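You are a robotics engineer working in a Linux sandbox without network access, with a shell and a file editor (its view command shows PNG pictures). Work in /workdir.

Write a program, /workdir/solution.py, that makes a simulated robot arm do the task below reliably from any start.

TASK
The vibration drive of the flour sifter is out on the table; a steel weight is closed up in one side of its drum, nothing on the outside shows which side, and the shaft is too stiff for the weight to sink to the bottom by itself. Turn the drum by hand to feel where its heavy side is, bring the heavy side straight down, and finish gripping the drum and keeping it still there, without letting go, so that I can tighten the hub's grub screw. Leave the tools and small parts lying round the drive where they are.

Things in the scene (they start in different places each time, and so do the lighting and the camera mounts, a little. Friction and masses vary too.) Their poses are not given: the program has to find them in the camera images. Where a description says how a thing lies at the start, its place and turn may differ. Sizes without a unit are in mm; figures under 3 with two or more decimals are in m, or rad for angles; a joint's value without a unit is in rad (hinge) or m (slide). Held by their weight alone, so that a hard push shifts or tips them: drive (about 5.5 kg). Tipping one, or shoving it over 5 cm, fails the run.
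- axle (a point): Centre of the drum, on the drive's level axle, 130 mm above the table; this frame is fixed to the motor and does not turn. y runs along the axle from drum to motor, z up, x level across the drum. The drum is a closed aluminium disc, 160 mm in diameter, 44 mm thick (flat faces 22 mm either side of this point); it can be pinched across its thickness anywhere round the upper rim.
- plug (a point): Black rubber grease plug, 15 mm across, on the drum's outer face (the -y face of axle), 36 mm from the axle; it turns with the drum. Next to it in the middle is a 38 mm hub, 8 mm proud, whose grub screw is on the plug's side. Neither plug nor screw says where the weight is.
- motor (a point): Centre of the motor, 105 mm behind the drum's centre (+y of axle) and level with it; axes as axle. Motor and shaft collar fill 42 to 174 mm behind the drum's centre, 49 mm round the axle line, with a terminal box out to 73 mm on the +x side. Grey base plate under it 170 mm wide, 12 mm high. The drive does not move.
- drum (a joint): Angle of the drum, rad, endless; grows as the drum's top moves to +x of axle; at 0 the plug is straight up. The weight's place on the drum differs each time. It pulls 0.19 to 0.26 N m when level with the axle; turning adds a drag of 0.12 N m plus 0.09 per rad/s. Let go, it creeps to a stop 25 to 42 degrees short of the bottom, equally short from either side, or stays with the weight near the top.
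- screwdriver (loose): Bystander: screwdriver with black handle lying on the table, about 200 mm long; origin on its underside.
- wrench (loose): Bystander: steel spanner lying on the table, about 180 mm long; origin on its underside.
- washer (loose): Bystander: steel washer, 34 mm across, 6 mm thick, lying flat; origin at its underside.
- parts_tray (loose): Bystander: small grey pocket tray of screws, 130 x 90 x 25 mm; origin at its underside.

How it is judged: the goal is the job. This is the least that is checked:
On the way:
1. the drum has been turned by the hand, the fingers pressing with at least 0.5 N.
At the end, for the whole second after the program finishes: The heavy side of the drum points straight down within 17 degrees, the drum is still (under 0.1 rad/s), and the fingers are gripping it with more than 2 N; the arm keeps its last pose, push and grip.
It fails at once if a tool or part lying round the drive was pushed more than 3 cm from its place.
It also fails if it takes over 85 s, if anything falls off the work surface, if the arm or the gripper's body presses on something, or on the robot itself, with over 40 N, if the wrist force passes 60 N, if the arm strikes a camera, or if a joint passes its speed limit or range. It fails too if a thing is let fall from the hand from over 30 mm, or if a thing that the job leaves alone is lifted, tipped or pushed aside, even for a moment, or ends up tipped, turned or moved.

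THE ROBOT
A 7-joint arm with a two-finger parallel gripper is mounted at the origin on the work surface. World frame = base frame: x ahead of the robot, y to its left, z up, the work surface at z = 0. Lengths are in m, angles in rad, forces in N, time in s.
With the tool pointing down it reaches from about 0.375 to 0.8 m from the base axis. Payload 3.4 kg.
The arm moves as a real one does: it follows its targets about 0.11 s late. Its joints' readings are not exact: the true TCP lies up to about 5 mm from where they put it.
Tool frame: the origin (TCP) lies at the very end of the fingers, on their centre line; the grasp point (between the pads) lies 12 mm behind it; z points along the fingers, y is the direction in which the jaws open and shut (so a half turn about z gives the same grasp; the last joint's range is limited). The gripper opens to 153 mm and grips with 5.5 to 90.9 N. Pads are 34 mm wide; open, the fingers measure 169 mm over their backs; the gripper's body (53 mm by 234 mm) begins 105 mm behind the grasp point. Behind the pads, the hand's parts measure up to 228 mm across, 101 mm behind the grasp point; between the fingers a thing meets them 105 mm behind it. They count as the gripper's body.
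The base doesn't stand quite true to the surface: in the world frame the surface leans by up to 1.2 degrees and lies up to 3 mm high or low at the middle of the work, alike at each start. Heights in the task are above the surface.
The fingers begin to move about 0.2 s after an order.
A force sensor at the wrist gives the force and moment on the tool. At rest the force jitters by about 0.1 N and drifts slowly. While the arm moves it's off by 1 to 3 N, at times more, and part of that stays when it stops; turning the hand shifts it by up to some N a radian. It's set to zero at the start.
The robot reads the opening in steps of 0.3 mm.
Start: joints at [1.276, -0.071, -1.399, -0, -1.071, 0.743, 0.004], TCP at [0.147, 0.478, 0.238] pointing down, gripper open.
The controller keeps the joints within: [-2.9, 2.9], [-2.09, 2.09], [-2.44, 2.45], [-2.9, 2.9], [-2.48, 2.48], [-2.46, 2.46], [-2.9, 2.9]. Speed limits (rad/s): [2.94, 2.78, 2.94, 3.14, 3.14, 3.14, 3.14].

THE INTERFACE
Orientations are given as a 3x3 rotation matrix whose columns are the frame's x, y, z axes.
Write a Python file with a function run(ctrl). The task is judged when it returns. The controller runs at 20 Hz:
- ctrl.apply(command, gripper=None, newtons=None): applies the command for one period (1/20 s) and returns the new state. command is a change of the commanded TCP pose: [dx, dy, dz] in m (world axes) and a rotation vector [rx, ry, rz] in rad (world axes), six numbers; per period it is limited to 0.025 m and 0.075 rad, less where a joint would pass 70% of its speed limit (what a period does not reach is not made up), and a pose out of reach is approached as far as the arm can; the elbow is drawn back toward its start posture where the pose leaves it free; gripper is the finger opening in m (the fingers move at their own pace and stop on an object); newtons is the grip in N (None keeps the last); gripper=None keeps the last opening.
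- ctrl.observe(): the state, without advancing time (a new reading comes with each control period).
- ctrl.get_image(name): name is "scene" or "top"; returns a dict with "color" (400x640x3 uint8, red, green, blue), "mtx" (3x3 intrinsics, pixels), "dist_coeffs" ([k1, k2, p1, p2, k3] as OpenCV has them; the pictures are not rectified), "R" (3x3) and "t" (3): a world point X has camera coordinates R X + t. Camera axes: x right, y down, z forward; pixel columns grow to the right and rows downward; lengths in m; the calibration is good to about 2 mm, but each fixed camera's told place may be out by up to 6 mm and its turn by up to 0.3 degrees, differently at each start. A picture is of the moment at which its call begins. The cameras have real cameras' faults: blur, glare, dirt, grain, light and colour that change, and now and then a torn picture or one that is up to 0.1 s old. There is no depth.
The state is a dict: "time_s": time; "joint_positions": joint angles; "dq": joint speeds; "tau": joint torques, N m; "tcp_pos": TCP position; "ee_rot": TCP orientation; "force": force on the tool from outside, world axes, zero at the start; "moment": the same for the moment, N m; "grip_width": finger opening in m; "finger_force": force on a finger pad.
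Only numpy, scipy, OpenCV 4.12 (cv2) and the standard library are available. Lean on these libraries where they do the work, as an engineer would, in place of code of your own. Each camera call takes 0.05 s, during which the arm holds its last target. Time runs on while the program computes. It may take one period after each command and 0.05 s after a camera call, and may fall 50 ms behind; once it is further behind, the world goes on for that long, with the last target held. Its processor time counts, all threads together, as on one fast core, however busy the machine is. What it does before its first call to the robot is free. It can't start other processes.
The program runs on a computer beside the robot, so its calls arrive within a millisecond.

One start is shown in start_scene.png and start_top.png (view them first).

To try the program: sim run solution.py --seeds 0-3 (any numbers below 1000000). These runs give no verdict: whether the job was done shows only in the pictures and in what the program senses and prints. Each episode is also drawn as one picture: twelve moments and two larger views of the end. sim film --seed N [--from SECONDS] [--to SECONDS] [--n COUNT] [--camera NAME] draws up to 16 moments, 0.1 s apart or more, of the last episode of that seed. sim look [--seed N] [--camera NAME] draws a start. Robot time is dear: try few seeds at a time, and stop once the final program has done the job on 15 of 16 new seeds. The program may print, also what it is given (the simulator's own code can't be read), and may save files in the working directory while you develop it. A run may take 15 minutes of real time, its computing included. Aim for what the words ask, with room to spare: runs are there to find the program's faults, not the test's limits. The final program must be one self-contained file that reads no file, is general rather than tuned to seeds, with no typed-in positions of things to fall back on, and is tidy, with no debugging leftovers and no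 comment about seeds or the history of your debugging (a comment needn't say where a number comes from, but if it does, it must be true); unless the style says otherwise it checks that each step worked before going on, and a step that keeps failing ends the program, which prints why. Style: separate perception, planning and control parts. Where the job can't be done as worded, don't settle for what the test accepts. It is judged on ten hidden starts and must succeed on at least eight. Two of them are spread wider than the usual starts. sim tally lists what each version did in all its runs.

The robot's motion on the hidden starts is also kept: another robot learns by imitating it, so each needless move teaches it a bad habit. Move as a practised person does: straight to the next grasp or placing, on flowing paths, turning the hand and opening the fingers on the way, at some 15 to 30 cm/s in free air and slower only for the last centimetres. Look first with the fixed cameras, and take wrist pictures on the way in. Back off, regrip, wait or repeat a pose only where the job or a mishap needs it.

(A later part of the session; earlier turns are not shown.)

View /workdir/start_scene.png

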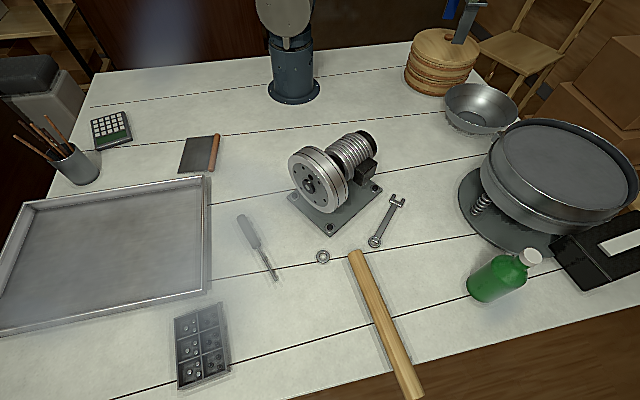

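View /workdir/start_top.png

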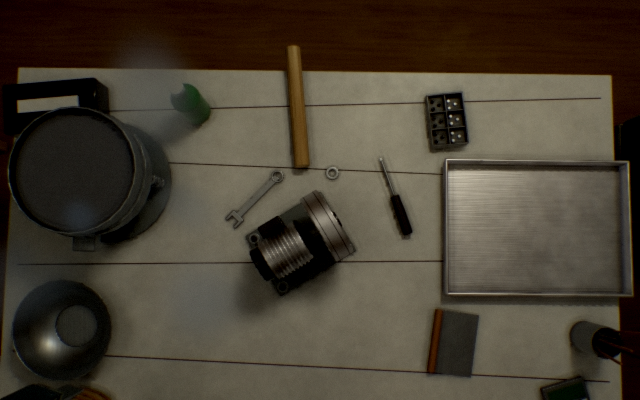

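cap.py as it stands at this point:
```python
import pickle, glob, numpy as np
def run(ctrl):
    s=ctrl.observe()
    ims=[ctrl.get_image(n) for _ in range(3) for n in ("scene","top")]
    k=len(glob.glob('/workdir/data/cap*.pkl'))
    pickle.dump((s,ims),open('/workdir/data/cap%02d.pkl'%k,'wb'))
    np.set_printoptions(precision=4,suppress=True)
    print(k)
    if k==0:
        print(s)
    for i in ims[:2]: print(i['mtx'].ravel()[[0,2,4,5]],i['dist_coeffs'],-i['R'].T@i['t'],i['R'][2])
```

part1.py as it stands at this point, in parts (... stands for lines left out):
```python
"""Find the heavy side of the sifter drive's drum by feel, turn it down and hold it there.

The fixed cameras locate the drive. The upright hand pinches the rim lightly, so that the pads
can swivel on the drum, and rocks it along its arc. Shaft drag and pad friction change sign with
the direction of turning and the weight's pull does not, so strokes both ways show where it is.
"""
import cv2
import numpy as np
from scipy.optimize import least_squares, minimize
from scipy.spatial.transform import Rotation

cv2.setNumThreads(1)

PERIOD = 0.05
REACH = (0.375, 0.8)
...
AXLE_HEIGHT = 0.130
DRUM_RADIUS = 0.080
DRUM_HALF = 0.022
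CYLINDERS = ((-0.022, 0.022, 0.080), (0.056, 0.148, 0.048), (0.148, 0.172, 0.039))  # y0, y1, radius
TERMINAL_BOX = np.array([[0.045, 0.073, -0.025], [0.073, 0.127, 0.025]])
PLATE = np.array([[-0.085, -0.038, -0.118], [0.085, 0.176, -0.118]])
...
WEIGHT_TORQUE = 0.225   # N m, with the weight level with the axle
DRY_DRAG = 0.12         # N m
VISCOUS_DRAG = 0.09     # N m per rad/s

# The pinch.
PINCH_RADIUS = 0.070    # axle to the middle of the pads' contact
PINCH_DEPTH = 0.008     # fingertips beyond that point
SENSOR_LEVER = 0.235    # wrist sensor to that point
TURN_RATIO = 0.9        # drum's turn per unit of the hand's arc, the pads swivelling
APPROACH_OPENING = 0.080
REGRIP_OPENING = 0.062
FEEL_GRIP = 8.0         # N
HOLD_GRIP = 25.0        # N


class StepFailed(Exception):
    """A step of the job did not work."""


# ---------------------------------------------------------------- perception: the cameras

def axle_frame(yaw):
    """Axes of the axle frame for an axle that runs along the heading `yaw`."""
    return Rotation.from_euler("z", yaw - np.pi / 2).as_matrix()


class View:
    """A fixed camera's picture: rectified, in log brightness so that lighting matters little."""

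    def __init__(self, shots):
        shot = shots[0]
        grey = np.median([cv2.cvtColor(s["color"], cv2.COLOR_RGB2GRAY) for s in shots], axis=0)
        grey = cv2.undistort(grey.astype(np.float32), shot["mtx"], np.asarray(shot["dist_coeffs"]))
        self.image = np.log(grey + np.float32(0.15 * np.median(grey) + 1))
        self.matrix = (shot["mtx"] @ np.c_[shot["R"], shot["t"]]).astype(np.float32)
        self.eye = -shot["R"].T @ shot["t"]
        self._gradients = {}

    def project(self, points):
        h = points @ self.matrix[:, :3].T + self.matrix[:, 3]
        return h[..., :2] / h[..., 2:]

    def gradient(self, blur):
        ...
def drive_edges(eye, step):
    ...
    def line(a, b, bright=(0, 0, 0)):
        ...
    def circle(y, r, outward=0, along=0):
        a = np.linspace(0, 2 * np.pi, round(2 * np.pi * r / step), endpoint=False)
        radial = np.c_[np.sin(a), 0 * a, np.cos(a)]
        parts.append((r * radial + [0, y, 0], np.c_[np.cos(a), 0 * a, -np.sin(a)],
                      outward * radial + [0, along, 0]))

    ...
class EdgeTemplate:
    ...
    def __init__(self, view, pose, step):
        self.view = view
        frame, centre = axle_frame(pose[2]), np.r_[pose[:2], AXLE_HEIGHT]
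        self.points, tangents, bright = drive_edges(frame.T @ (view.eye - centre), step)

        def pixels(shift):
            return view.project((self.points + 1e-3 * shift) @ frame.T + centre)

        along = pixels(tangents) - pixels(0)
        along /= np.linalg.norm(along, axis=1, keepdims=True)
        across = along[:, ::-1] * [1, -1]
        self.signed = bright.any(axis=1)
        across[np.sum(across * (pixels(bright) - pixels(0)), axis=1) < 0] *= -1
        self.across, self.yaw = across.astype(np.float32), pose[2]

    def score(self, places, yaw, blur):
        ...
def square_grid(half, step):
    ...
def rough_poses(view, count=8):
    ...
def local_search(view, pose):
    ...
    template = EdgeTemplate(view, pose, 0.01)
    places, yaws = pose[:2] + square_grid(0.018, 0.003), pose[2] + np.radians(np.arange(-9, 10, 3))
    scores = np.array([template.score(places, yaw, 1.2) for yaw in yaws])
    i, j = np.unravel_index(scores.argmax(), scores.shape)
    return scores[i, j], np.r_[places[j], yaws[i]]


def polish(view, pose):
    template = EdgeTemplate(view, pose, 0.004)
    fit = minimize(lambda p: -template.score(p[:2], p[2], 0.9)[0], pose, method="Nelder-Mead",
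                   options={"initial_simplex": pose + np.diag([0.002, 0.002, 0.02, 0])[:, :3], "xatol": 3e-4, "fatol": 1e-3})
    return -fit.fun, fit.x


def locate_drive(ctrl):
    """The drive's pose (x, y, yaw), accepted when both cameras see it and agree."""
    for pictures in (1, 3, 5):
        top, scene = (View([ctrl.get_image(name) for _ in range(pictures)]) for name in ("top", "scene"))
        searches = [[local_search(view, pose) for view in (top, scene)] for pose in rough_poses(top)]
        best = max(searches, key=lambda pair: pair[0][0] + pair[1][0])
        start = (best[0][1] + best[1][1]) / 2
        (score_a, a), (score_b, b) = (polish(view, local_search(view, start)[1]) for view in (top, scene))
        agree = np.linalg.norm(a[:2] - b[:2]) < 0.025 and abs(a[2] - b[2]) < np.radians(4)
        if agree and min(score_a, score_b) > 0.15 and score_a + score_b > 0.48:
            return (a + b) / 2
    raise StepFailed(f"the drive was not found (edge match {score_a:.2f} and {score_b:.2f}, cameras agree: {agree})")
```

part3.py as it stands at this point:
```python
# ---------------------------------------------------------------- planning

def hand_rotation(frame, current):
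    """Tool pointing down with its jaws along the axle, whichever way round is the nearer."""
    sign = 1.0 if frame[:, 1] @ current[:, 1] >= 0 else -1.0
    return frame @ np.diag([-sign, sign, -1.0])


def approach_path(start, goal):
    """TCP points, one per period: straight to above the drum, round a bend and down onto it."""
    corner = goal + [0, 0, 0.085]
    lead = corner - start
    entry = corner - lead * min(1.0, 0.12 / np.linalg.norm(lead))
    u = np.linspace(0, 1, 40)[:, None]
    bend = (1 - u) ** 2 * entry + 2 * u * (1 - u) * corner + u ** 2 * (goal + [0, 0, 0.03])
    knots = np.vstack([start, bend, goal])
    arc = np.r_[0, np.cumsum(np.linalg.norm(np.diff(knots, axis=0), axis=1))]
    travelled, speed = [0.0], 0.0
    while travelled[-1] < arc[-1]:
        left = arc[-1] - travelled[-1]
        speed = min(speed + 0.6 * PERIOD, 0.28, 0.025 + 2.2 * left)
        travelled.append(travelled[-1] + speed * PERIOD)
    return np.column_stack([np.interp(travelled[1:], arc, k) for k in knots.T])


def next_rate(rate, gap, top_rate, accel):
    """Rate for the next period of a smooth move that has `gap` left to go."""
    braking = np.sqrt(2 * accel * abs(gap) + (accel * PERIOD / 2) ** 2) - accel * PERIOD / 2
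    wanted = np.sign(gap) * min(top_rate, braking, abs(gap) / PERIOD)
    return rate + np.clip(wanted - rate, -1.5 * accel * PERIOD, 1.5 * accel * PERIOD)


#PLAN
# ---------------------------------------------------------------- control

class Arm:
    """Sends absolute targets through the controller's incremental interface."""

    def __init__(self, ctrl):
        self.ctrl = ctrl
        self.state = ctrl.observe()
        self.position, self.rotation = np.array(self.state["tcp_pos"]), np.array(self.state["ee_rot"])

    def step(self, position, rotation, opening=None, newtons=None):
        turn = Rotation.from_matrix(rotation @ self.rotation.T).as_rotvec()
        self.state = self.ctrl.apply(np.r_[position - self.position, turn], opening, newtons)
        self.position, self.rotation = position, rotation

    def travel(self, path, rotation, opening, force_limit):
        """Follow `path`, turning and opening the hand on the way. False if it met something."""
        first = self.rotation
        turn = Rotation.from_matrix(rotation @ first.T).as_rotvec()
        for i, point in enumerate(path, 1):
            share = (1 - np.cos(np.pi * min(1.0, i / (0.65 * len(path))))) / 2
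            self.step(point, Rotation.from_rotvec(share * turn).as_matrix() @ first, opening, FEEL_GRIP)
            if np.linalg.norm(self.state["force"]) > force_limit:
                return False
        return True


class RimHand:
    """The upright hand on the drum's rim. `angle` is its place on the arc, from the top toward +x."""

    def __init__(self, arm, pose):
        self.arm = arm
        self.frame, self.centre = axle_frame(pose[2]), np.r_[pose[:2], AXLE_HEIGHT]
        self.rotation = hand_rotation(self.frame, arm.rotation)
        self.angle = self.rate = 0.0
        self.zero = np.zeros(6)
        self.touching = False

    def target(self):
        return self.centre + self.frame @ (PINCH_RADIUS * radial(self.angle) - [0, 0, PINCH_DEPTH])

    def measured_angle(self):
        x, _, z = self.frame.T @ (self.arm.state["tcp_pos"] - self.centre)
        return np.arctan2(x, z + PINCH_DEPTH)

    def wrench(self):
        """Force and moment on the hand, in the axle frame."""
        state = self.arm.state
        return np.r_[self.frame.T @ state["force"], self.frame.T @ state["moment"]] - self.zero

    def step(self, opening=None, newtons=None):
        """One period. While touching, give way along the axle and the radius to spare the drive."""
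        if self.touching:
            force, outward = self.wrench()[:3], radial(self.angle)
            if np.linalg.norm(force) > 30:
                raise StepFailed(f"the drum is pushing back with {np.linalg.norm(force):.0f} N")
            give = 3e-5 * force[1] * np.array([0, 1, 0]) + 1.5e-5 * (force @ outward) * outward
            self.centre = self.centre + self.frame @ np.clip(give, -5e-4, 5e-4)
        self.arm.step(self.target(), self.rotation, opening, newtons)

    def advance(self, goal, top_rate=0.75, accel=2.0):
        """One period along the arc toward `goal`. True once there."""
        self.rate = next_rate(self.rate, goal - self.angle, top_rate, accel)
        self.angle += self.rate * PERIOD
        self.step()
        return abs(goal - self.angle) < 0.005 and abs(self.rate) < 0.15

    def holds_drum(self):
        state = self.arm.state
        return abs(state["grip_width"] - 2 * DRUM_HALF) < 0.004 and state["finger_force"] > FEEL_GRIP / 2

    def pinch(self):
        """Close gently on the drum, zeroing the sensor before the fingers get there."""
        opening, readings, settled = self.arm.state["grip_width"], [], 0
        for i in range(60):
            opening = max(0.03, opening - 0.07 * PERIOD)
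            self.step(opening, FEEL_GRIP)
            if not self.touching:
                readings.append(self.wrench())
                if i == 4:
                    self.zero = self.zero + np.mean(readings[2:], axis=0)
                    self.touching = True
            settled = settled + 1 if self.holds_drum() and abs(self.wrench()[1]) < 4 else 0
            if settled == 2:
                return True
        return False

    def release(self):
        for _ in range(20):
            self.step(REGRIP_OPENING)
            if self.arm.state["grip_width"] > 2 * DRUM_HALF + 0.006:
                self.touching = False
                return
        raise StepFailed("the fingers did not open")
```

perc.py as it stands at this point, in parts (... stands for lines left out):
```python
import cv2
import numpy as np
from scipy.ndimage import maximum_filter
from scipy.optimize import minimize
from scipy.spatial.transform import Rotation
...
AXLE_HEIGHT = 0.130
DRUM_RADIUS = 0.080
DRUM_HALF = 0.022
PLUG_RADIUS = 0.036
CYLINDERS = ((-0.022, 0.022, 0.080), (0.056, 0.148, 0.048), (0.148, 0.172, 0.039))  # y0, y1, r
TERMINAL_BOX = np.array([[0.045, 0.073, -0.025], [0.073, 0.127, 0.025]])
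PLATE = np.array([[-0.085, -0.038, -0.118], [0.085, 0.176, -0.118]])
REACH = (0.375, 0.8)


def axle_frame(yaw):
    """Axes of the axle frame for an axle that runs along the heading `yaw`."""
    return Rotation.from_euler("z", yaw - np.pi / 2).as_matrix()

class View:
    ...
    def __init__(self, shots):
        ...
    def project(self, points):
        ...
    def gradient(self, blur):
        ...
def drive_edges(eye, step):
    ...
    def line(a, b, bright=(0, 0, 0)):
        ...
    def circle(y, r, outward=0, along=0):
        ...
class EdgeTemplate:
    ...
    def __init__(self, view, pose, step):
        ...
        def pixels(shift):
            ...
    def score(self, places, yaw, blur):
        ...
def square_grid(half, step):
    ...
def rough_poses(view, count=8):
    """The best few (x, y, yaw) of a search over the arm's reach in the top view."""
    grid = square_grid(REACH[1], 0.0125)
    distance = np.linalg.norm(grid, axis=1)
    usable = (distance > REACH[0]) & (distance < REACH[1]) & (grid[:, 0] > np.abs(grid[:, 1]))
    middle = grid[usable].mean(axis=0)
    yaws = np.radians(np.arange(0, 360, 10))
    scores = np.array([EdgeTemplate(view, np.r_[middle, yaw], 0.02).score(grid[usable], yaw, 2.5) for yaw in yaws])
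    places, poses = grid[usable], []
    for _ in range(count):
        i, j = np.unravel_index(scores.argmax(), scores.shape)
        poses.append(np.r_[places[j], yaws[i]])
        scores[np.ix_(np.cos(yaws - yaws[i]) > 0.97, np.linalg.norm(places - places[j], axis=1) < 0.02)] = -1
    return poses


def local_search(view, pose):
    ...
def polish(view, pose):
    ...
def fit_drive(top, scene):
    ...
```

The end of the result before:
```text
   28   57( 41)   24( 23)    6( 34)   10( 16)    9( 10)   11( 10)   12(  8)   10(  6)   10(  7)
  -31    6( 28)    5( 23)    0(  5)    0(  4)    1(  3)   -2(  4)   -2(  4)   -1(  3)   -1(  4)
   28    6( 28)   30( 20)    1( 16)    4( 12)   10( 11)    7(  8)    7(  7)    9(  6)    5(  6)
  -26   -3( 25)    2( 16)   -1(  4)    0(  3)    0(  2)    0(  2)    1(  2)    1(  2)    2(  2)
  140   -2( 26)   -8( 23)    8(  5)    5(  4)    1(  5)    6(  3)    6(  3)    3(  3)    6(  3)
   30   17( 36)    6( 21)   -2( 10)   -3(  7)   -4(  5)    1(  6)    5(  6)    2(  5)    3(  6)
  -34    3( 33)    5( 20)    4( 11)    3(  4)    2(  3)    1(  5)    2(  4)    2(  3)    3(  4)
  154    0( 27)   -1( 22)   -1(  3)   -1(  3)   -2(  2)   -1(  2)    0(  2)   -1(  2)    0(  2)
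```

```bash
cd /workdir; python3 - <<'E'
p1=open('part1.py').read()
p1=p1.replace('least_squares, minimize','minimize').replace('TURN_RATIO = 0.9  ','TURN_RATIO = 0.92 ').replace('import cv2\n','from collections import deque\n\nimport cv2\n',1)
p1=p1.replace('''HOLD_GRIP = 25.0        # N
''','''HOLD_GRIP = 25.0        # N

# The strokes, in rad of the hand's arc from the top of the drum.
ARC_LIMIT = 1.1
MIN_STROKE = 0.35
OVERSHOOT = 0.5         # how far a stroke aims past the bottom, to feel it again on the way back
MIN_OVERSHOOT = 0.22
MAX_STROKES = 10
''')
p1=p1.replace('''# ---------------------------------------------------------------- perception: the cameras

def axle_frame(yaw):
    """Axes of the axle frame for an axle that runs along the heading `yaw`."""
    return Rotation.from_euler("z", yaw - np.pi / 2).as_matrix()

''','''def axle_frame(yaw):
    """Axes of the axle frame for an axle that runs along the heading `yaw`."""
    return Rotation.from_euler("z", yaw - np.pi / 2).as_matrix()


def radial(angle):
    """Unit vector of the axle frame, `angle` from straight up toward +x."""
    return np.array([np.sin(angle), 0.0, np.cos(angle)])


def wrap(angle):
    return (angle + np.pi) % (2 * np.pi) - np.pi


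# ---------------------------------------------------------------- perception: the cameras
''')
p1=p1.replace("radial = np.c_[np.sin(a), 0 * a, np.cos(a)]","spokes = np.c_[np.sin(a), 0 * a, np.cos(a)]").replace("r * radial +","r * spokes +").replace("outward * radial +","outward * spokes +")
p1=p1.replace("self.across, self.yaw = across.astype(np.float32), pose[2]","self.across = across.astype(np.float32)")
p1=p1.replace('''def polish(view, pose):
    template = EdgeTemplate(view, pose, 0.004)
''','''def polish(view, pose):
    """Score and pose of the nearest best match."""
    template = EdgeTemplate(view, pose, 0.004)
    simplex = pose + np.vstack([np.zeros(3), np.diag([0.002, 0.002, 0.02])])
''').replace('pose + np.diag([0.002, 0.002, 0.02, 0])[:, :3]','simplex')
p2='''# ---------------------------------------------------------------- perception: the feel

def felt_torque(wrench, angle):
    """Torque about the axle of the force on the pads, with the upright hand at `angle`.

    The sideways force is taken from the wrist moment, which stays quiet while the arm moves.
    """
    sideways, upward = -wrench[4] / SENSOR_LEVER, wrench[2]
    return PINCH_RADIUS * (np.cos(angle) * sideways - np.sin(angle) * upward)


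class Balance:
    """Where the weight is, from the torques felt during one pinch.

    Model, for the hand at `a` on its arc, with `phase` the weight's angle from the bottom at a = 0:
        torque = -pull * sin(TURN_RATIO * a + phase) - direction * (d0 + d1 a + d2 a^2) - viscous drag
    Each phase on a grid is scored by a linear fit of (pull, d0, d1, d2) with Gaussian priors.
    """

    PHASES = np.radians(np.arange(-180, 180, 0.5))
    PRIOR_MEAN = np.array([0.21, 0.31, 0.0, 0.015])
    PRIOR_SPREAD = np.array([0.03, 0.04, 0.02, 0.03])

    def __init__(self, expected_phase=None):
        self.rows = []
        self.phase, self.spread, self.drag, self.misfit = expected_phase or 0.0, np.pi, 0.0, np.inf
        self.prior_cost = 0.0 if expected_phase is None else (wrap(self.PHASES - expected_phase) / 0.5) ** 2
        self.mix = np.zeros((len(self.PHASES), 5, 4))  # fitted values -> weights of a row's terms
        self.mix[:, 0, 0], self.mix[:, 1, 0] = np.cos(self.PHASES), np.sin(self.PHASES)
        self.mix[:, 2:, 1:] = np.eye(3)

    def add(self, angle, rate, torque):
        turn, direction = TURN_RATIO * angle, np.sign(rate)
        noise = 0.02 + 0.05 * abs(np.sin(angle))  # away from the top the noisier upward force counts more
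        self.rows.append(np.r_[np.sin(turn), np.cos(turn), direction * angle ** np.arange(3),
                               -torque - VISCOUS_DRAG * TURN_RATIO * rate] / noise)
        self._fit()

    def _fit(self):
        rows = np.array(self.rows)
        terms, felt = self.mix.transpose(0, 2, 1), rows[:, 5]
        normal = terms @ (rows[:, :5].T @ rows[:, :5]) @ self.mix + np.diag(self.PRIOR_SPREAD ** -2.0)
        right = terms @ (rows[:, :5].T @ felt) + self.PRIOR_MEAN / self.PRIOR_SPREAD ** 2
        values = np.linalg.solve(normal, right[..., None])[..., 0]
        cost = self.prior_cost - np.sum(values * right, axis=1)
        best = cost.argmin()
        chance = np.exp((cost[best] - cost) / 2)
        self.phase, self.drag = self.PHASES[best], values[best, 1]
        self.spread = np.sqrt(np.average(wrap(self.PHASES - self.phase) ** 2, weights=chance))
        self.misfit = np.sqrt(np.mean((rows[:, :5] @ self.mix[best] @ values[best] - felt) ** 2))

    def offset(self, angle):
        """The weight's angle from the bottom with the hand at `angle`."""
        return wrap(self.phase + TURN_RATIO * angle)

    def trusted(self):
        """Whether the estimate is sharp and the torques are those of a drum that turns with the hand."""
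        return self.spread < np.radians(5) and self.misfit < 1.5 and DRY_DRAG < self.drag < 0.6


'''
p3=open('part3.py').read()
p3=p3[:p3.index('#PLAN')]+'''def bottom_angle(balance, angle, direction):
    """Hand angle that puts the weight down; with the weight on top, the one that lies in `direction`."""
    favour = direction * np.radians(15)
    return angle - (wrap(balance.offset(angle) + favour) - favour) / TURN_RATIO


def sweep_goal(balance, start, angle, direction):
    """End of a feeling stroke: past the bottom if that lies ahead, else just far enough to tell."""
    past = direction * bottom_angle(balance, angle, direction) + OVERSHOOT
    return direction * max(past, direction * start + MIN_STROKE)


def after_creep(offset, seconds):
    """The weight's angle from the bottom after the drum has been left alone for `seconds`."""
    for _ in range(round(seconds / PERIOD)):
        pull = max(0.0, WEIGHT_TORQUE * abs(np.sin(offset)) - DRY_DRAG)
        offset -= np.sign(offset) * pull / VISCOUS_DRAG * PERIOD
    return offset


def regrip_angle(offset):
    """Where to pinch anew so that the weight comes down with the hand near the top of the drum."""
    return np.clip(after_creep(offset, 2.0) / TURN_RATIO, -0.9, 0.9)


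'''+'''# ---------------------------------------------------------------- control

class Arm:
    """Sends absolute targets through the controller's incremental interface."""

    def __init__(self, ctrl):
        self.ctrl = ctrl
        self.state = ctrl.observe()
        self.position, self.rotation = np.array(self.state["tcp_pos"]), np.array(self.state["ee_rot"])
        self.recent = deque([self.state], maxlen=8)

    def step(self, position, rotation, opening=None, newtons=None):
        turn = Rotation.from_matrix(rotation @ self.rotation.T).as_rotvec()
        self.state = self.ctrl.apply(np.r_[position - self.position, turn], opening, newtons)
        self.position, self.rotation = position, rotation
        self.recent.append(self.state)

    def travel(self, path, rotation, opening, force_limit=np.inf):
        """Follow `path`, turning the hand and setting the fingers on the way.

        Stops on meeting something. Returns the number of points passed freely.
        """
        first = self.rotation
        turn = Rotation.from_matrix(rotation @ first.T).as_rotvec()
        for i, point in enumerate(path):
            share = (1 - np.cos(np.pi * min(1.0, (i + 1) / (0.65 * len(path))))) / 2
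            self.step(point, Rotation.from_rotvec(share * turn).as_matrix() @ first, opening, FEEL_GRIP)
            if np.linalg.norm(self.state["force"]) > force_limit:
                return i
        return len(path)


class RimHand:
    """The upright hand on the drum's rim. `angle` is its place on the arc, from the top toward +x."""

    def __init__(self, arm, pose):
        self.arm = arm
        self.frame, self.centre = axle_frame(pose[2]), np.r_[pose[:2], AXLE_HEIGHT]
        self.rotation = hand_rotation(self.frame, arm.rotation)
        self.angle = self.rate = 0.0
        self.zero = None
        self.touching = False

    def target(self):
        return self.centre + self.frame @ (PINCH_RADIUS * radial(self.angle) - [0, 0, PINCH_DEPTH])

    def measured_angle(self, state):
        x, _, z = self.frame.T @ (state["tcp_pos"] - self.centre)
        return np.arctan2(x, z + PINCH_DEPTH)

    def raw_wrench(self, state):
        return np.r_[self.frame.T @ state["force"], self.frame.T @ state["moment"]]

    def wrench(self):
        """Force and moment on the hand, in the axle frame."""
        return self.raw_wrench(self.arm.state) - self.zero

    def holds_drum(self, newtons=FEEL_GRIP):
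        state = self.arm.state
        return abs(state["grip_width"] - 2 * DRUM_HALF) < 0.004 and state["finger_force"] > 0.6 * newtons

    def step(self, opening=None, newtons=None):
        """One period. While touching, give way along the axle and the radius to spare the drive."""
        if self.touching:
            force, outward = self.wrench()[:3], radial(self.angle)
            if np.linalg.norm(force) > 35:
                raise StepFailed(f"the drum pushes back with {np.linalg.norm(force):.0f} N")
            give = 4e-5 * force * [0, 1, 0] + 1.5e-5 * (force @ outward) * outward
            self.centre = self.centre + self.frame @ np.clip(give, -6e-4, 6e-4)
        self.arm.step(self.target(), self.rotation, opening, newtons)

    def advance(self, goal, direction, top_rate, accel):
        """One period along the arc toward `goal`, never against `direction`. True once stopped."""
        gap = max(0.0, direction * (np.clip(goal, -ARC_LIMIT, ARC_LIMIT) - self.angle))
        speed = next_rate(abs(self.rate), gap, top_rate, accel)
        self.rate = direction * speed
        self.angle += self.rate * PERIOD
        self.step()
        return speed < 0.1 and gap < 0.01

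    def stroke(self, direction, goal, balance):
        """Turn the drum to `goal()`, which may shift as the torques felt on the way go to `balance`."""
        start = self.measured_angle(self.arm.state)
        while not self.advance(goal(), direction, 0.75, 2.0):
            if not self.holds_drum():
                raise StepFailed("the fingers lost the drum")
            before, now = self.arm.recent[-3], self.arm.state
            angle = self.measured_angle(now)
            rate = (angle - self.measured_angle(before)) / (now["time_s"] - before["time_s"])
            if direction * rate > 0.25 and direction * (angle - start) > 0.06:  # slack taken up, drag steady
                balance.add(angle, rate, felt_torque(self.wrench(), angle))

    def swing(self, goal):
        """Move the open fingers along the rim."""
        direction = np.sign(goal - self.angle)
        while not self.advance(goal, direction, 2.2, 6.0):
            if np.linalg.norm(self.wrench()[:3]) > 20:
                raise StepFailed("the open fingers met something beside the drum")

    def pinch(self):
        """Close gently and centre on the drum. The first time, zero the sensor before the fingers arrive."""
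        opening, settled = self.arm.state["grip_width"], 0
        for i in range(60):
            opening = max(0.03, opening - 0.07 * PERIOD)
            self.step(opening, FEEL_GRIP)
            if i == 4:
                if self.zero is None:
                    self.zero = np.median([self.raw_wrench(s) for s in self.arm.recent], axis=0)
                self.touching = True
            settled = settled + 1 if self.touching and self.holds_drum() and abs(self.wrench()[1]) < 6 else 0
            if settled == 2:
                return True
        return False

    def release(self, opening=REGRIP_OPENING):
        for _ in range(20):
            self.step(opening)
            if self.arm.state["grip_width"] > opening - 0.012:
                self.touching = False
                return
        raise StepFailed("the fingers did not open")

    def hold(self):
        """Tighten the grip and let the arm come to rest."""
        for i in range(40):
            self.step(newtons=HOLD_GRIP)
            if i >= 6 and self.holds_drum(HOLD_GRIP) and np.abs(self.arm.state["dq"]).max() < 0.02:
                return
        raise StepFailed("the hand did not come to rest with a firm grip on the drum")


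# ---------------------------------------------------------------- the job

def take_drum(ctrl):
    """Find the drive and pinch the top of its drum; after a miss, go back and look again."""
    arm = Arm(ctrl)
    home_rotation = arm.rotation
    for _ in range(3):
        hand = RimHand(arm, locate_drive(ctrl))
        path = approach_path(arm.position, hand.target())
        passed = arm.travel(path, hand.rotation, APPROACH_OPENING, force_limit=15)
        if passed == len(path):
            if hand.pinch():
                return hand
            hand.release(APPROACH_OPENING)
        way_back = path[:passed + 1][::-1]
        arm.travel(way_back[:20], arm.rotation, APPROACH_OPENING)  # clear of the drum before turning the hand
        arm.travel(way_back[20:], home_rotation, APPROACH_OPENING)
    raise StepFailed("the fingers could not be brought onto the drum")


def regrip(hand, balance):
    """Take the drum further back along the rim. Returns a fresh estimate for the new pinch."""
    offset = balance.offset(hand.angle)
    hand.release()
    let_go = hand.arm.state["time_s"]
    hand.swing(regrip_angle(offset))
    if not hand.pinch():
        raise StepFailed("the fingers did not get the drum again")
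    offset = after_creep(offset, hand.arm.state["time_s"] - let_go)
    return Balance(wrap(offset - TURN_RATIO * hand.angle))


def bring_weight_down(hand):
    """Stroke the weight past the bottom and back to it, so that the bottom is felt both ways."""
    balance, direction = Balance(), 1

    def bottom():
        return bottom_angle(balance, hand.angle, direction)

    for _ in range(MAX_STROKES):
        start = hand.angle
        hand.stroke(direction, lambda: sweep_goal(balance, start, hand.angle, direction), balance)
        out_of_arc = direction * hand.angle > ARC_LIMIT - 0.02
        if out_of_arc and direction * (hand.angle - bottom()) < MIN_OVERSHOOT:
            balance = regrip(hand, balance)
            continue
        crossed = direction * (bottom() - start) > 0
        direction = -direction
        if crossed:
            hand.stroke(direction, bottom, balance)
            if balance.trusted() and abs(balance.offset(hand.angle)) < np.radians(4):
                return balance
    raise StepFailed(f"the heavy side could not be felt clearly (spread {np.degrees(balance.spread):.0f} degrees, "
                     f"drag {balance.drag:.2f} N m, misfit {balance.misfit:.1f})")


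def run(ctrl):
    try:
        hand = take_drum(ctrl)
        balance = bring_weight_down(hand)
        hand.hold()
    except StepFailed as failure:
        print(f"Stopped: {failure}.")
    else:
        print(f"Holding the drum, heavy side down to within about {np.degrees(2 * balance.spread):.0f} degrees by feel.")
'''
p3=p3.replace('''def next_rate(rate, gap, top_rate, accel):
    """Rate for the next period of a smooth move that has `gap` left to go."""
    braking = np.sqrt(2 * accel * abs(gap) + (accel * PERIOD / 2) ** 2) - accel * PERIOD / 2
    wanted = np.sign(gap) * min(top_rate, braking, abs(gap) / PERIOD)
    return rate + np.clip(wanted - rate, -1.5 * accel * PERIOD, 1.5 * accel * PERIOD)
''','''def next_speed(speed, gap, top_speed, accel):
    """Speed for the next period of a smooth move that has `gap` left to go."""
    change = accel * PERIOD
    braking = np.sqrt(2 * accel * gap + (change / 2) ** 2) - change / 2
    return speed + np.clip(min(top_speed, braking, gap / PERIOD) - speed, -1.5 * change, 1.5 * change)
''').replace('next_rate(abs','next_speed(abs')
open('solution.py','w').write(p1+p2+p3)
E
cat > devrun.py <<'E'

# ---- dev harness: logs, then measures the true bottom by letting go on both sides
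import pickle
_run=run; _init=RimHand.__init__; _stroke=RimHand.stroke; ST={}
def init(s,arm,pose): _init(s,arm,pose); arm.ctrl.hand=s; ST['pose']=pose
RimHand.__init__=init
def stroke(s,d,g,b):
    _stroke(s,d,g,b); print('  t %.1f dir %d to %.2f offset %.0f spread %.1f drag %.2f misfit %.2f n %d'%(s.arm.state['time_s'],d,s.angle,np.degrees(b.offset(s.angle)),np.degrees(b.spread),b.drag,b.misfit,len(b.rows)))
RimHand.stroke=stroke
def run(ctrl):
    L=Log(ctrl); _run(L); h=L.hand; n=len(L.log); T=h.arm.state['time_s']
    v=View([p[2] for p in L.pics if p[1]=='scene']); sp=polish(v,local_search(v,ST['pose'])[1])[1]
    a0=plug_angle(snap(L,sp,2),sp)
    for _ in range(18): h.arm.step(h.arm.position,h.arm.rotation)
    a1=plug_angle(snap(L,sp,2),sp); st=h.arm.state
    def go(g,r=1.3):
        d=np.sign(g-h.angle)
        while not h.advance(g,d,r,4): pass
    rest=[]; L.tag='truth'
    def drop():
        h.release(); go(0,2)
        for _ in range(45): h.step()
        rest.append(plug_angle(snap(L,sp,3),sp))
    d=-1 if h.angle>0 else 1
    h.step(.03,10); go(np.clip(h.angle+d*1.1,-1.1,1.1)); drop()
    go(d*.9,2); h.pinch(); h.step(.03,10); go(-d*.95); drop()
    a,b=rest[0][0],rest[1][0]; half=wrap(a-b)/2
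    top=View([L.get_image('scene')]); mv=polish(top,sp)[1]-sp
    print('RESULT T %.1f err %.1f (after 1 s %.1f) half %.0f bottom %.0f conf %.1f %.1f %.1f grip %.0f drive moved %.1f mm pose %s'%(T,np.degrees(wrap(a0[0]-b-half)),np.degrees(wrap(a1[0]-b-half)),np.degrees(half),np.degrees(b+half)%360,a1[1],rest[0][1],rest[1][1],st['finger_force'],np.linalg.norm(mv[:2])*1e3,ST['pose'].round(3)))
    pickle.dump((ST['pose'],sp,L.log,n,L.pics),open('/workdir/data/d_%d.pkl'%round(ST['pose'][0]*1e4),'wb'))
E
cat > mk.sh <<'E'
cat solution.py plug.py dev.py devrun.py > devsol.py
E
sh mk.sh; sim run devsol.py --seeds 0-3
```

```text
seed 0: stopped at 0.42 s: the program stopped with an error, or used up its computing time (0.42 s, 0.27 s of it while the program computed)
  peaks (forces smoothed over 0.04 s; joint_speed as a share of its limit): {'wrist_N': 0.03, 'joint_speed': 0.0}
  printed:
    Traceback (most recent call last):
      File "/workdir/devsol.py", line 594, in run
        L=Log(ctrl); _run(L); h=L.hand; n=len(L.log); T=h.arm.state['time_s']
                     ~~~~^^^
      File "/workdir/devsol.py", line 537, in run
        hand = take_drum(ctrl)
      File "/workdir/devsol.py", line 488, in take_drum
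        passed = arm.travel(path, hand.rotation, APPROACH_OPENING, force_limit=15)
      File "/workdir/devsol.py", line 374, in travel
        self.step(point, Rotation.from_rotvec(share * turn).as_matrix() @ first, opening, FEEL_GRIP)
        ~~~~~~~~~^^^^^^^^^^^^^^^^^^^^^^^^^^^^^^^^^^^^^^^^^^^^^^^^^^^^^^^^^^^^^^^^^^^^^^^^^^^^^^^^^^^
      File "/workdir/devsol.py", line 361, in step
        self.state = self.ctrl.apply(np.r_[position - self.position, turn], opening, newtons)
                     ~~~~~~~~~~~~~~~^^^^^^^^^^^^^^^^^^^^^^^^^^^^^^^^^^^^^^^^^^^^^^^^^^^^^^^^^
      File "/workdir/devsol.py", line 567, in apply
        s.log.append(dict(st,tag=s.tag,cmd=np.array(cmd),**(dict(c=h.centre.copy(),ang=h.angle,zero=h.zero.copy(),touch=h.touching) if h else {}))); return st
                                                                                                    ^^^^^^^^^^^
    AttributeError: 'NoneType' object has no attribute 'copy'
seed 1: stopped at 0.39 s: the program stopped with an error, or used up its computing time (0.39 s, 0.24 s of it while the program computed)
  peaks (forces smoothed over 0.04 s; joint_speed as a share of its limit): {'wrist_N': 0.03, 'joint_speed': 0.0}
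  printed:
    Traceback (most recent call last):
      File "/workdir/devsol.py", line 594, in run
        L=Log(ctrl); _run(L); h=L.hand; n=len(L.log); T=h.arm.state['time_s']
                     ~~~~^^^
      File "/workdir/devsol.py", line 537, in run
        hand = take_drum(ctrl)
      File "/workdir/devsol.py", line 488, in take_drum
        passed = arm.travel(path, hand.rotation, APPROACH_OPENING, force_limit=15)
      File "/workdir/devsol.py", line 374, in travel
        self.step(point, Rotation.from_rotvec(share * turn).as_matrix() @ first, opening, FEEL_GRIP)
        ~~~~~~~~~^^^^^^^^^^^^^^^^^^^^^^^^^^^^^^^^^^^^^^^^^^^^^^^^^^^^^^^^^^^^^^^^^^^^^^^^^^^^^^^^^^^
      File "/workdir/devsol.py", line 361, in step
        self.state = self.ctrl.apply(np.r_[position - self.position, turn], opening, newtons)
                     ~~~~~~~~~~~~~~~^^^^^^^^^^^^^^^^^^^^^^^^^^^^^^^^^^^^^^^^^^^^^^^^^^^^^^^^^
      File "/workdir/devsol.py", line 567, in apply
        s.log.append(dict(st,tag=s.tag,cmd=np.array(cmd),**(dict(c=h.centre.copy(),ang=h.angle,zero=h.zero.copy(),touch=h.touching) if h else {}))); return st
                                                                                                    ^^^^^^^^^^^
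    AttributeError: 'NoneType' object has no attribute 'copy'
seed 2: stopped at 0.42 s: the program stopped with an error, or used up its computing time (0.42 s, 0.27 s of it while the program computed)
  peaks (forces smoothed over 0.04 s; joint_speed as a share of its limit): {'wrist_N': 0.03, 'joint_speed': 0.0}
  printed:
    Traceback (most recent call last):
      File "/workdir/devsol.py", line 594, in run
        L=Log(ctrl); _run(L); h=L.hand; n=len(L.log); T=h.arm.state['time_s']
                     ~~~~^^^
      File "/workdir/devsol.py", line 537, in run
        hand = take_drum(ctrl)
      File "/workdir/devsol.py", line 488, in take_drum
        passed = arm.travel(path, hand.rotation, APPROACH_OPENING, force_limit=15)
      File "/workdir/devsol.py", line 374, in travel
        self.step(point, Rotation.from_rotvec(share * turn).as_matrix() @ first, opening, FEEL_GRIP)
        ~~~~~~~~~^^^^^^^^^^^^^^^^^^^^^^^^^^^^^^^^^^^^^^^^^^^^^^^^^^^^^^^^^^^^^^^^^^^^^^^^^^^^^^^^^^^
      File "/workdir/devsol.py", line 361, in step
        self.state = self.ctrl.apply(np.r_[position - self.position, turn], opening, newtons)
                     ~~~~~~~~~~~~~~~^^^^^^^^^^^^^^^^^^^^^^^^^^^^^^^^^^^^^^^^^^^^^^^^^^^^^^^^^
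      File "/workdir/devsol.py", line 567, in apply
        s.log.append(dict(st,tag=s.tag,cmd=np.array(cmd),**(dict(c=h.centre.copy(),ang=h.angle,zero=h.zero.copy(),touch=h.touching) if h else {}))); return st
                                                                                                    ^^^^^^^^^^^
    AttributeError: 'NoneType' object has no attribute 'copy'
seed 3: stopped at 0.42 s: the program stopped with an error, or used up its computing time (0.42 s, 0.28 s of it while the program computed)
  peaks (forces smoothed over 0.04 s; joint_speed as a share of its limit): {'wrist_N': 0.03, 'joint_speed': 0.0}
  printed:
    Traceback (most recent call last):
      File "/workdir/devsol.py", line 594, in run
        L=Log(ctrl); _run(L); h=L.hand; n=len(L.log); T=h.arm.state['time_s']
                     ~~~~^^^
      File "/workdir/devsol.py", line 537, in run
        hand = take_drum(ctrl)
      File "/workdir/devsol.py", line 488, in take_drum
        passed = arm.travel(path, hand.rotation, APPROACH_OPENING, force_limit=15)
      File "/workdir/devsol.py", line 374, in travel
        self.step(point, Rotation.from_rotvec(share * turn).as_matrix() @ first, opening, FEEL_GRIP)
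        ~~~~~~~~~^^^^^^^^^^^^^^^^^^^^^^^^^^^^^^^^^^^^^^^^^^^^^^^^^^^^^^^^^^^^^^^^^^^^^^^^^^^^^^^^^^^
      File "/workdir/devsol.py", line 361, in step
        self.state = self.ctrl.apply(np.r_[position - self.position, turn], opening, newtons)
                     ~~~~~~~~~~~~~~~^^^^^^^^^^^^^^^^^^^^^^^^^^^^^^^^^^^^^^^^^^^^^^^^^^^^^^^^^
      File "/workdir/devsol.py", line 567, in apply
        s.log.append(dict(st,tag=s.tag,cmd=np.array(cmd),**(dict(c=h.centre.copy(),ang=h.angle,zero=h.zero.copy(),touch=h.touching) if h else {}))); return st
                                                                                                    ^^^^^^^^^^^
    AttributeError: 'NoneType' object has no attribute 'copy'
4 run
```

```bash
cd /workdir; sed -i 's/zero=h.zero.copy()/zero=np.zeros(6) if h.zero is None else h.zero.copy()/' dev.py; sh mk.sh; sim run devsol.py --seeds 0-3
```

```text
seed 0: ran (27.17 s, 0.27 s of it while the program computed)
  peaks (forces smoothed over 0.04 s; joint_speed as a share of its limit): {'wrist_N': 12.5, 'joint_speed': 0.22}
  printed:
      t 6.4 dir 1 to 1.10 offset -150 spread 14.0 drag 0.31 misfit 0.48 n 28
      t 11.4 dir 1 to 1.10 offset 24 spread 8.0 drag 0.35 misfit 0.59 n 52
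      t 12.9 dir -1 to 0.27 offset 0 spread 1.7 drag 0.28 misfit 0.65 n 74
    Holding the drum, heavy side down to within about 3 degrees by feel.
    RESULT T 13.3 err 0.1 (after 1 s 0.4) half -29 bottom 227 conf 1.1 1.0 1.0 grip 25 drive moved 1.6 mm pose [ 0.603 -0.031  2.454]
seed 1: ran (26.34 s, 0.24 s of it while the program computed)
  peaks (forces smoothed over 0.04 s; joint_speed as a share of its limit): {'wrist_N': 14.51, 'joint_speed': 0.23}
  printed:
      t 5.1 dir 1 to 0.35 offset 153 spread 21.1 drag 0.32 misfit 0.45 n 8
      t 7.3 dir -1 to -1.10 offset 87 spread 4.4 drag 0.35 misfit 0.43 n 45
      t 11.0 dir -1 to -0.48 offset -26 spread 11.2 drag 0.30 misfit 0.49 n 28
      t 12.0 dir 1 to -0.01 offset 0 spread 1.6 drag 0.31 misfit 0.45 n 40
    Holding the drum, heavy side down to within about 3 degrees by feel.
    RESULT T 12.3 err 2.8 (after 1 s 2.6) half 33 bottom 196 conf 1.1 1.3 1.1 grip 25 drive moved 0.5 mm pose [ 0.538 -0.003  2.43 ]
seed 2: ran (22.32 s, 0.27 s of it while the program computed)
  peaks (forces smoothed over 0.04 s; joint_speed as a share of its limit): {'wrist_N': 12.64, 'joint_speed': 0.23}
  printed:
      t 5.0 dir 1 to 0.35 offset 147 spread 42.3 drag 0.31 misfit 0.22 n 8
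      t 7.2 dir -1 to -1.10 offset -20 spread 6.6 drag 0.30 misfit 0.50 n 45
      t 8.3 dir 1 to -0.57 offset -0 spread 1.9 drag 0.29 misfit 0.54 n 58
    Holding the drum, heavy side down to within about 4 degrees by feel.
    RESULT T 8.6 err -3.1 (after 1 s -3.1) half 29 bottom 226 conf 1.5 1.5 1.5 grip 25 drive moved 0.0 mm pose [0.511 0.032 2.301]
seed 3: ran (20.97 s, 0.28 s of it while the program computed)
  peaks (forces smoothed over 0.04 s; joint_speed as a share of its limit): {'wrist_N': 16.52, 'joint_speed': 0.22}
  printed:
      t 6.5 dir 1 to 1.06 offset 27 spread 12.1 drag 0.30 misfit 0.44 n 26
      t 7.1 dir -1 to 0.78 offset -2 spread 4.2 drag 0.34 misfit 0.45 n 31
    Holding the drum, heavy side down to within about 8 degrees by feel.
    RESULT T 7.4 err 3.0 (after 1 s 2.7) half -37 bottom 123 conf 1.5 1.5 1.4 grip 25 drive moved 1.1 mm pose [ 0.582 -0.012  2.33 ]
seed 0 drawn, picture: /workdir/pics/film_32_0.png
seed 1 drawn, picture: /workdir/pics/film_32_1.png
seed 2 drawn, picture: /workdir/pics/film_32_2.png
seed 3 drawn, picture: /workdir/pics/film_32_3.png
4 run
```

```bash
cd /workdir; sim film --seed 1 --from 0.5 --to 13 --n 16; cp $(ls -t pics/* | head -1) z.png; sim run cap.py --seeds 100-131 | tail -1
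cat > tp2.py <<'E'
import pickle,glob,solution as S,numpy as np
op=S.polish; R=[]
def pol(v,p): r=op(v,p); R.append(r); return r
S.polish=pol
class C:
    def __init__(s,ims,k): s.ims=ims; s.k=k; s.n=0
    def get_image(s,n): s.n+=1; return s.ims[(n=='top')::2][(s.k+s.n//3)%3]
for f in sorted(glob.glob('data/cap*.pkl')):
    s,ims=pickle.load(open(f,'rb')); P=[];N=[];sc=[]
    for k in range(3):
        c=C(ims,k); P.append(S.locate_drive(c)); N.append(c.n); sc.append([R[-2][0],R[-1][0]])
    u=np.array([1e3,1e3,57.3]); print(f[5:10],(np.mean(P,0)*u).round(),(np.ptp(P,axis=0)*u).round(1),N,np.min(sc,0).round(2),((R[-1][1]-R[-2][1])*u).round(1))
E
OMP_NUM_THREADS=1 python3 tp2.py
```

View /workdir/z.png

```text
picture: /workdir/pics/part_0_1.png
32 run
cap00 [538.  -3. 139.] [0.1 0.1 0.1] [2, 2, 2] [0.34 0.41] [11.2 -7.   0.1]
cap01 [582. -12. 134.] [0.3 0.2 0.1] [2, 2, 2] [0.34 0.4 ] [5.3 4.4 0. ]
cap02 [511.  32. 132.] [0.  0.2 0. ] [2, 2, 2] [0.44 0.39] [-4.1  0.2 -0.3]
cap03 [603. -31. 141.] [0.1 0.  0.1] [2, 2, 2] [0.34 0.28] [ 0.5 -0.   0.1]
cap04 [516. -23. 109.] [0.1 0.1 0.1] [2, 2, 2] [0.37 0.41] [ 4.  -0.5 -0.1]
cap05 [573. -13. 115.] [0.5 0.2 0. ] [2, 2, 2] [0.33 0.36] [-0.4 -0.6 -0.5]
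cap06 [526. -63. 113.] [0.2 0.2 0.2] [2, 2, 2] [0.4 0.3] [ 1.5  0.2 -0.1]
cap07 [511.  34. 135.] [0.1 0.  0. ] [2, 2, 2] [0.42 0.45] [1.7 4.6 0.1]
cap08 [524.  46.  99.] [0.5 0.1 0.1] [2, 2, 2] [0.29 0.33] [-5.5 -2.  -0.6]
cap09 [599.   0. 101.] [0.  0.1 0. ] [2, 2, 2] [0.43 0.45] [11.6  0.6  0.2]
cap10 [466. 142. 114.] [0.1 0.1 0. ] [2, 2, 2] [0.38 0.39] [7.4 3.1 0. ]
cap11 [541.  10. 111.] [0.5 0.3 0.2] [2, 2, 2] [0.28 0.43] [10.6 -4.8  1.4]
cap12 [508.   6. 100.] [0.4 0.2 0.1] [2, 2, 2] [0.37 0.37] [ 4.1  1.6 -0.5]
cap13 [471.  79. 113.] [0.1 0.1 0. ] [2, 2, 2] [0.38 0.34] [ 4.3 11.9 -0.3]
cap14 [ 565. -104.  117.] [0.1 0.1 0. ] [2, 2, 2] [0.39 0.41] [-6.8 -4.4 -0.6]
cap15 [508.  81. 102.] [0.3 0.1 0.2] [2, 2, 2] [0.31 0.34] [  1.8 -13.9   0.3]
cap16 [519.  83. 139.] [0.3 0.5 0.1] [2, 2, 2] [0.37 0.34] [-2.1  6.  -0.2]
cap17 [515. -22. 119.] [0.3 0.2 0.1] [2, 2, 2] [0.36 0.41] [-9.8 -7.4  0.2]
cap18 [544.   1. 137.] [0.3 0.1 0. ] [2, 2, 2] [0.42 0.52] [11.  -0.5  0. ]
cap19 [555. -14. 134.] [0.5 0.1 0.2] [2, 2, 2] [0.4  0.38] [11.2  1.2  0. ]
cap20 [549.  -5. 105.] [0.1 0.1 0. ] [2, 2, 2] [0.39 0.4 ] [ 8.1 13.5  0.1]
cap21 [502. -12. 122.] [0.2 0.1 0.2] [2, 2, 2] [0.43 0.45] [-0.6  4.3 -0.5]
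cap22 [465. -46. 109.] [0.2 0.1 0.1] [2, 2, 2] [0.42 0.39] [17.7 -0.9 -0.2]
cap23 [499. -83. 136.] [0.3 0.1 0.1] [2, 2, 2] [0.37 0.46] [-6.3  3.1 -1.1]
cap24 [486.  69. 141.] [0.1 0.1 0.1] [2, 2, 2] [0.37 0.41] [ 9.  -8.3  0.6]
cap25 [560. -68.  99.] [1.4 0.4 0.3] [2, 2, 2] [0.3  0.36] [-7.8 -0.  -0.4]
cap26 [446. -55.  99.] [0.4 0.1 0. ] [2, 2, 2] [0.39 0.36] [ 2.4 13.1 -1.6]
cap27 [545. -23. 134.] [0.2 0.1 0.2] [2, 2, 2] [0.38 0.45] [ 6.1 -3.1 -0. ]
cap28 [549. -29. 142.] [0.3 0.1 0.1] [2, 2, 2] [0.3 0.4] [ 6.  -9.1  1. ]
cap29 [536.  72. 106.] [0.1 0.1 0.1] [2, 2, 2] [0.28 0.31] [ 3.8 -5.4 -0.1]
cap30 [539.  36. 117.] [0.3 0.2 0.1] [2, 2, 2] [0.42 0.41] [ 3.6 -5.6  1.3]
cap31 [556. -16. 132.] [0.1 0.1 0. ] [2, 2, 2] [0.37 0.4 ] [-2.4 -8.   0.4]
cap32 [484.  27. 129.] [0.1 0.3 0.1] [2, 2, 2] [0.37 0.44] [0.5 3.5 0.1]
cap33 [438. 103. 121.] [0.3 1.  0.5] [2, 2, 2] [0.47 0.44] [6.6 8.  0.4]
cap34 [505.  91. 106.] [0.3 0.1 0.1] [2, 2, 2] [0.41 0.41] [12.7  3.3  0.4]
cap35 [563.  14. 131.] [0.5 0.7 0.4] [2, 2, 2] [0.4  0.36] [-2.2 -0.6  0.1]
cap36 [525. -41. 111.] [0.1 0.1 0. ] [2, 2, 2] [0.33 0.4 ] [ 4.8 -0.1 -0.4]
cap37 [512. -73. 102.] [1.4 0.1 0.2] [2, 2, 2] [0.38 0.36] [-9.1  8.3 -0.8]
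cap38 [558.  24. 118.] [0.1 0.2 0. ] [2, 2, 2] [0.4  0.38] [-4.3 -0.5  0.5]
cap39 [499.  62. 140.] [0.1 0.  0. ] [2, 2, 2] [0.34 0.37] [2.1 9.9 1.3]
cap40 [ 560. -113.   96.] [1.1 0.5 0.7] [2, 2, 2] [0.35 0.28] [ 2.4 -0.5 -1.1]
cap41 [523. -89. 125.] [0.2 0.1 0.1] [2, 2, 2] [0.3  0.45] [ 5.5 -8.1 -0.3]
cap42 [569.  34. 121.] [0.2 0.5 0.3] [2, 2, 2] [0.35 0.41] [5.2 1.3 0.8]
cap43 [547.  45. 116.] [0.2 0.2 0.2] [2, 2, 2] [0.31 0.31] [-2.9  0.2 -0.6]
```

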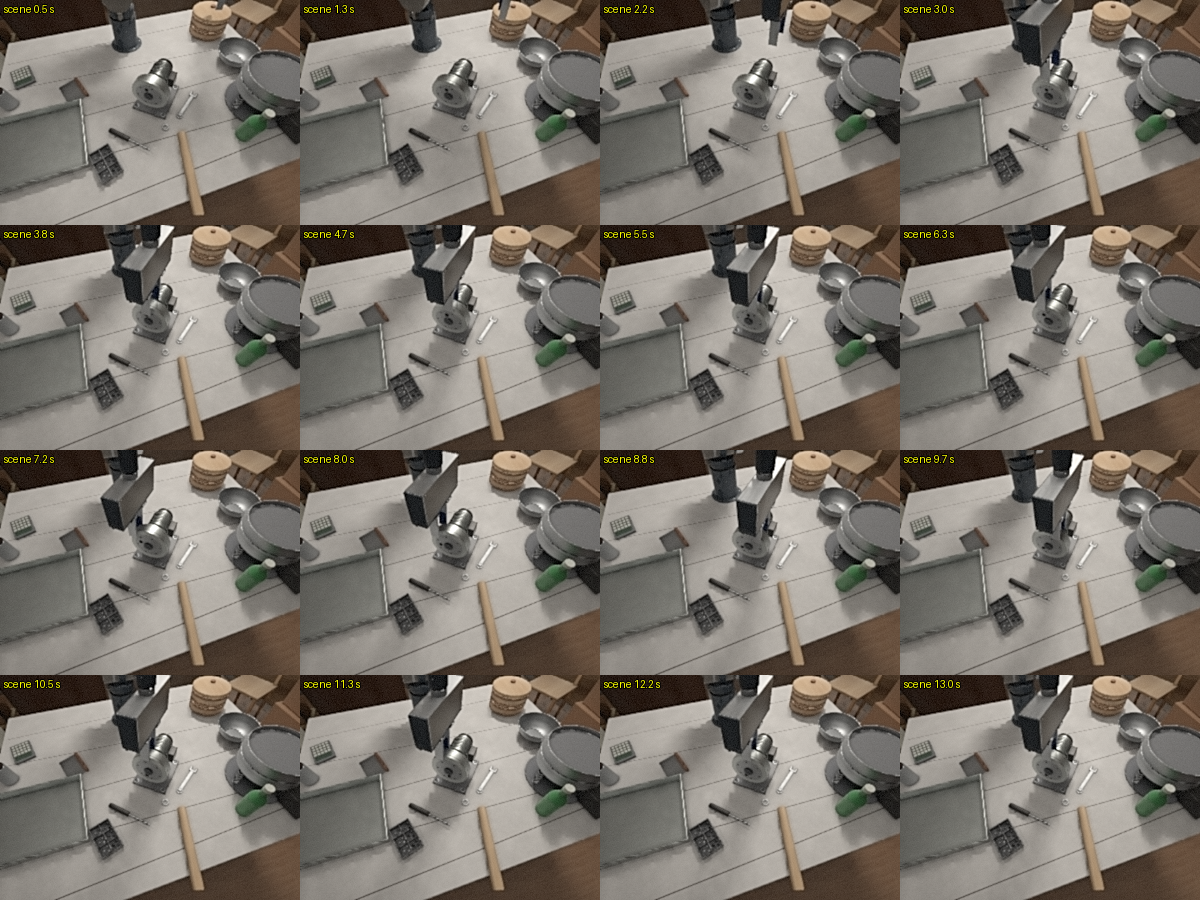

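```bash
cd /workdir; python3 - <<'E'
s=open('solution.py').read()
def rep(a,b):
    global s
    assert s.count(a)==1,a
    s=s.replace(a,b)
rep("REACH = (0.375, 0.8)","SEARCH_RANGE = (0.33, 0.8)  # m from the robot's base")
s=s.replace("REACH[","SEARCH_RANGE[")
rep("a search over the arm's reach in the top view","a search over the table ahead of the arm")
rep("< 0.025 and","< 0.032 and"); rep("> 0.48","> 0.45")
rep("MIN_OVERSHOOT = 0.22","MIN_OVERSHOOT = 0.1")
rep("FEEL_GRIP = 8.0         # N","TOUCH_GRIP = 5.5        # N\nFEEL_GRIP = 8.0         # N")
rep("@ first, opening, FEEL_GRIP)","@ first, opening)")
rep("def holds_drum(self, newtons=FEEL_GRIP):","def holds_drum(self, newtons=TOUCH_GRIP):")
rep('''            self.step(opening, FEEL_GRIP)
            if i == 4:''','''            self.step(opening, FEEL_GRIP if settled else TOUCH_GRIP)
            if i == 4:''')
rep('''            balance = regrip(hand, balance)
''','''            balance = regrip(hand, balance)
            direction = -1 if balance.offset(hand.angle) > 0 else 1
''')
rep("crossed = direction * (bottom() - start) > 0","crossed = direction * (bottom() - start) > -MIN_OVERSHOOT")
rep('''        balance = bring_weight_down(hand)
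        hand.hold()''','''        bring_weight_down(hand)
        hand.hold()''')
rep('''np.radians(4):
                return balance''','''np.radians(4):
                return''')
rep('''print(f"Holding the drum, heavy side down to within about {np.degrees(2 * balance.spread):.0f} degrees by feel.")''','''print("Holding the drum still with its heavy side down.")''')
open('solution.py','w').write(s)
E
sh mk.sh; cat solution.py > miss.py; cat >> miss.py <<'E'
_l=locate_drive; N=[]
def locate_drive(c):
    p=_l(c); N.append(1); print('look',p,c.observe()['time_s'])
    if len(N)==1: p[:2]+=0.03*np.array([np.cos(p[2]),np.sin(p[2])])
    return p
E
sim run miss.py --seeds 4; sed -n '/perception: the feel/,$p' solution.py | head -0; awk 'length>120' solution.py
```

```text
seed 4: ran (16.59 s, 0.44 s of it while the program computed)
  peaks (forces smoothed over 0.04 s; joint_speed as a share of its limit): {'wrist_N': 43.95, 'joint_speed': 0.22}
  printed:
    look [ 0.57256484 -0.01344412  2.00295413] 0.3333
    look [ 0.57250114 -0.01335563  2.00443527] 6.8417
    Holding the drum still with its heavy side down.
seed 4 drawn, picture: /workdir/pics/film_65_4.png
1 run
```

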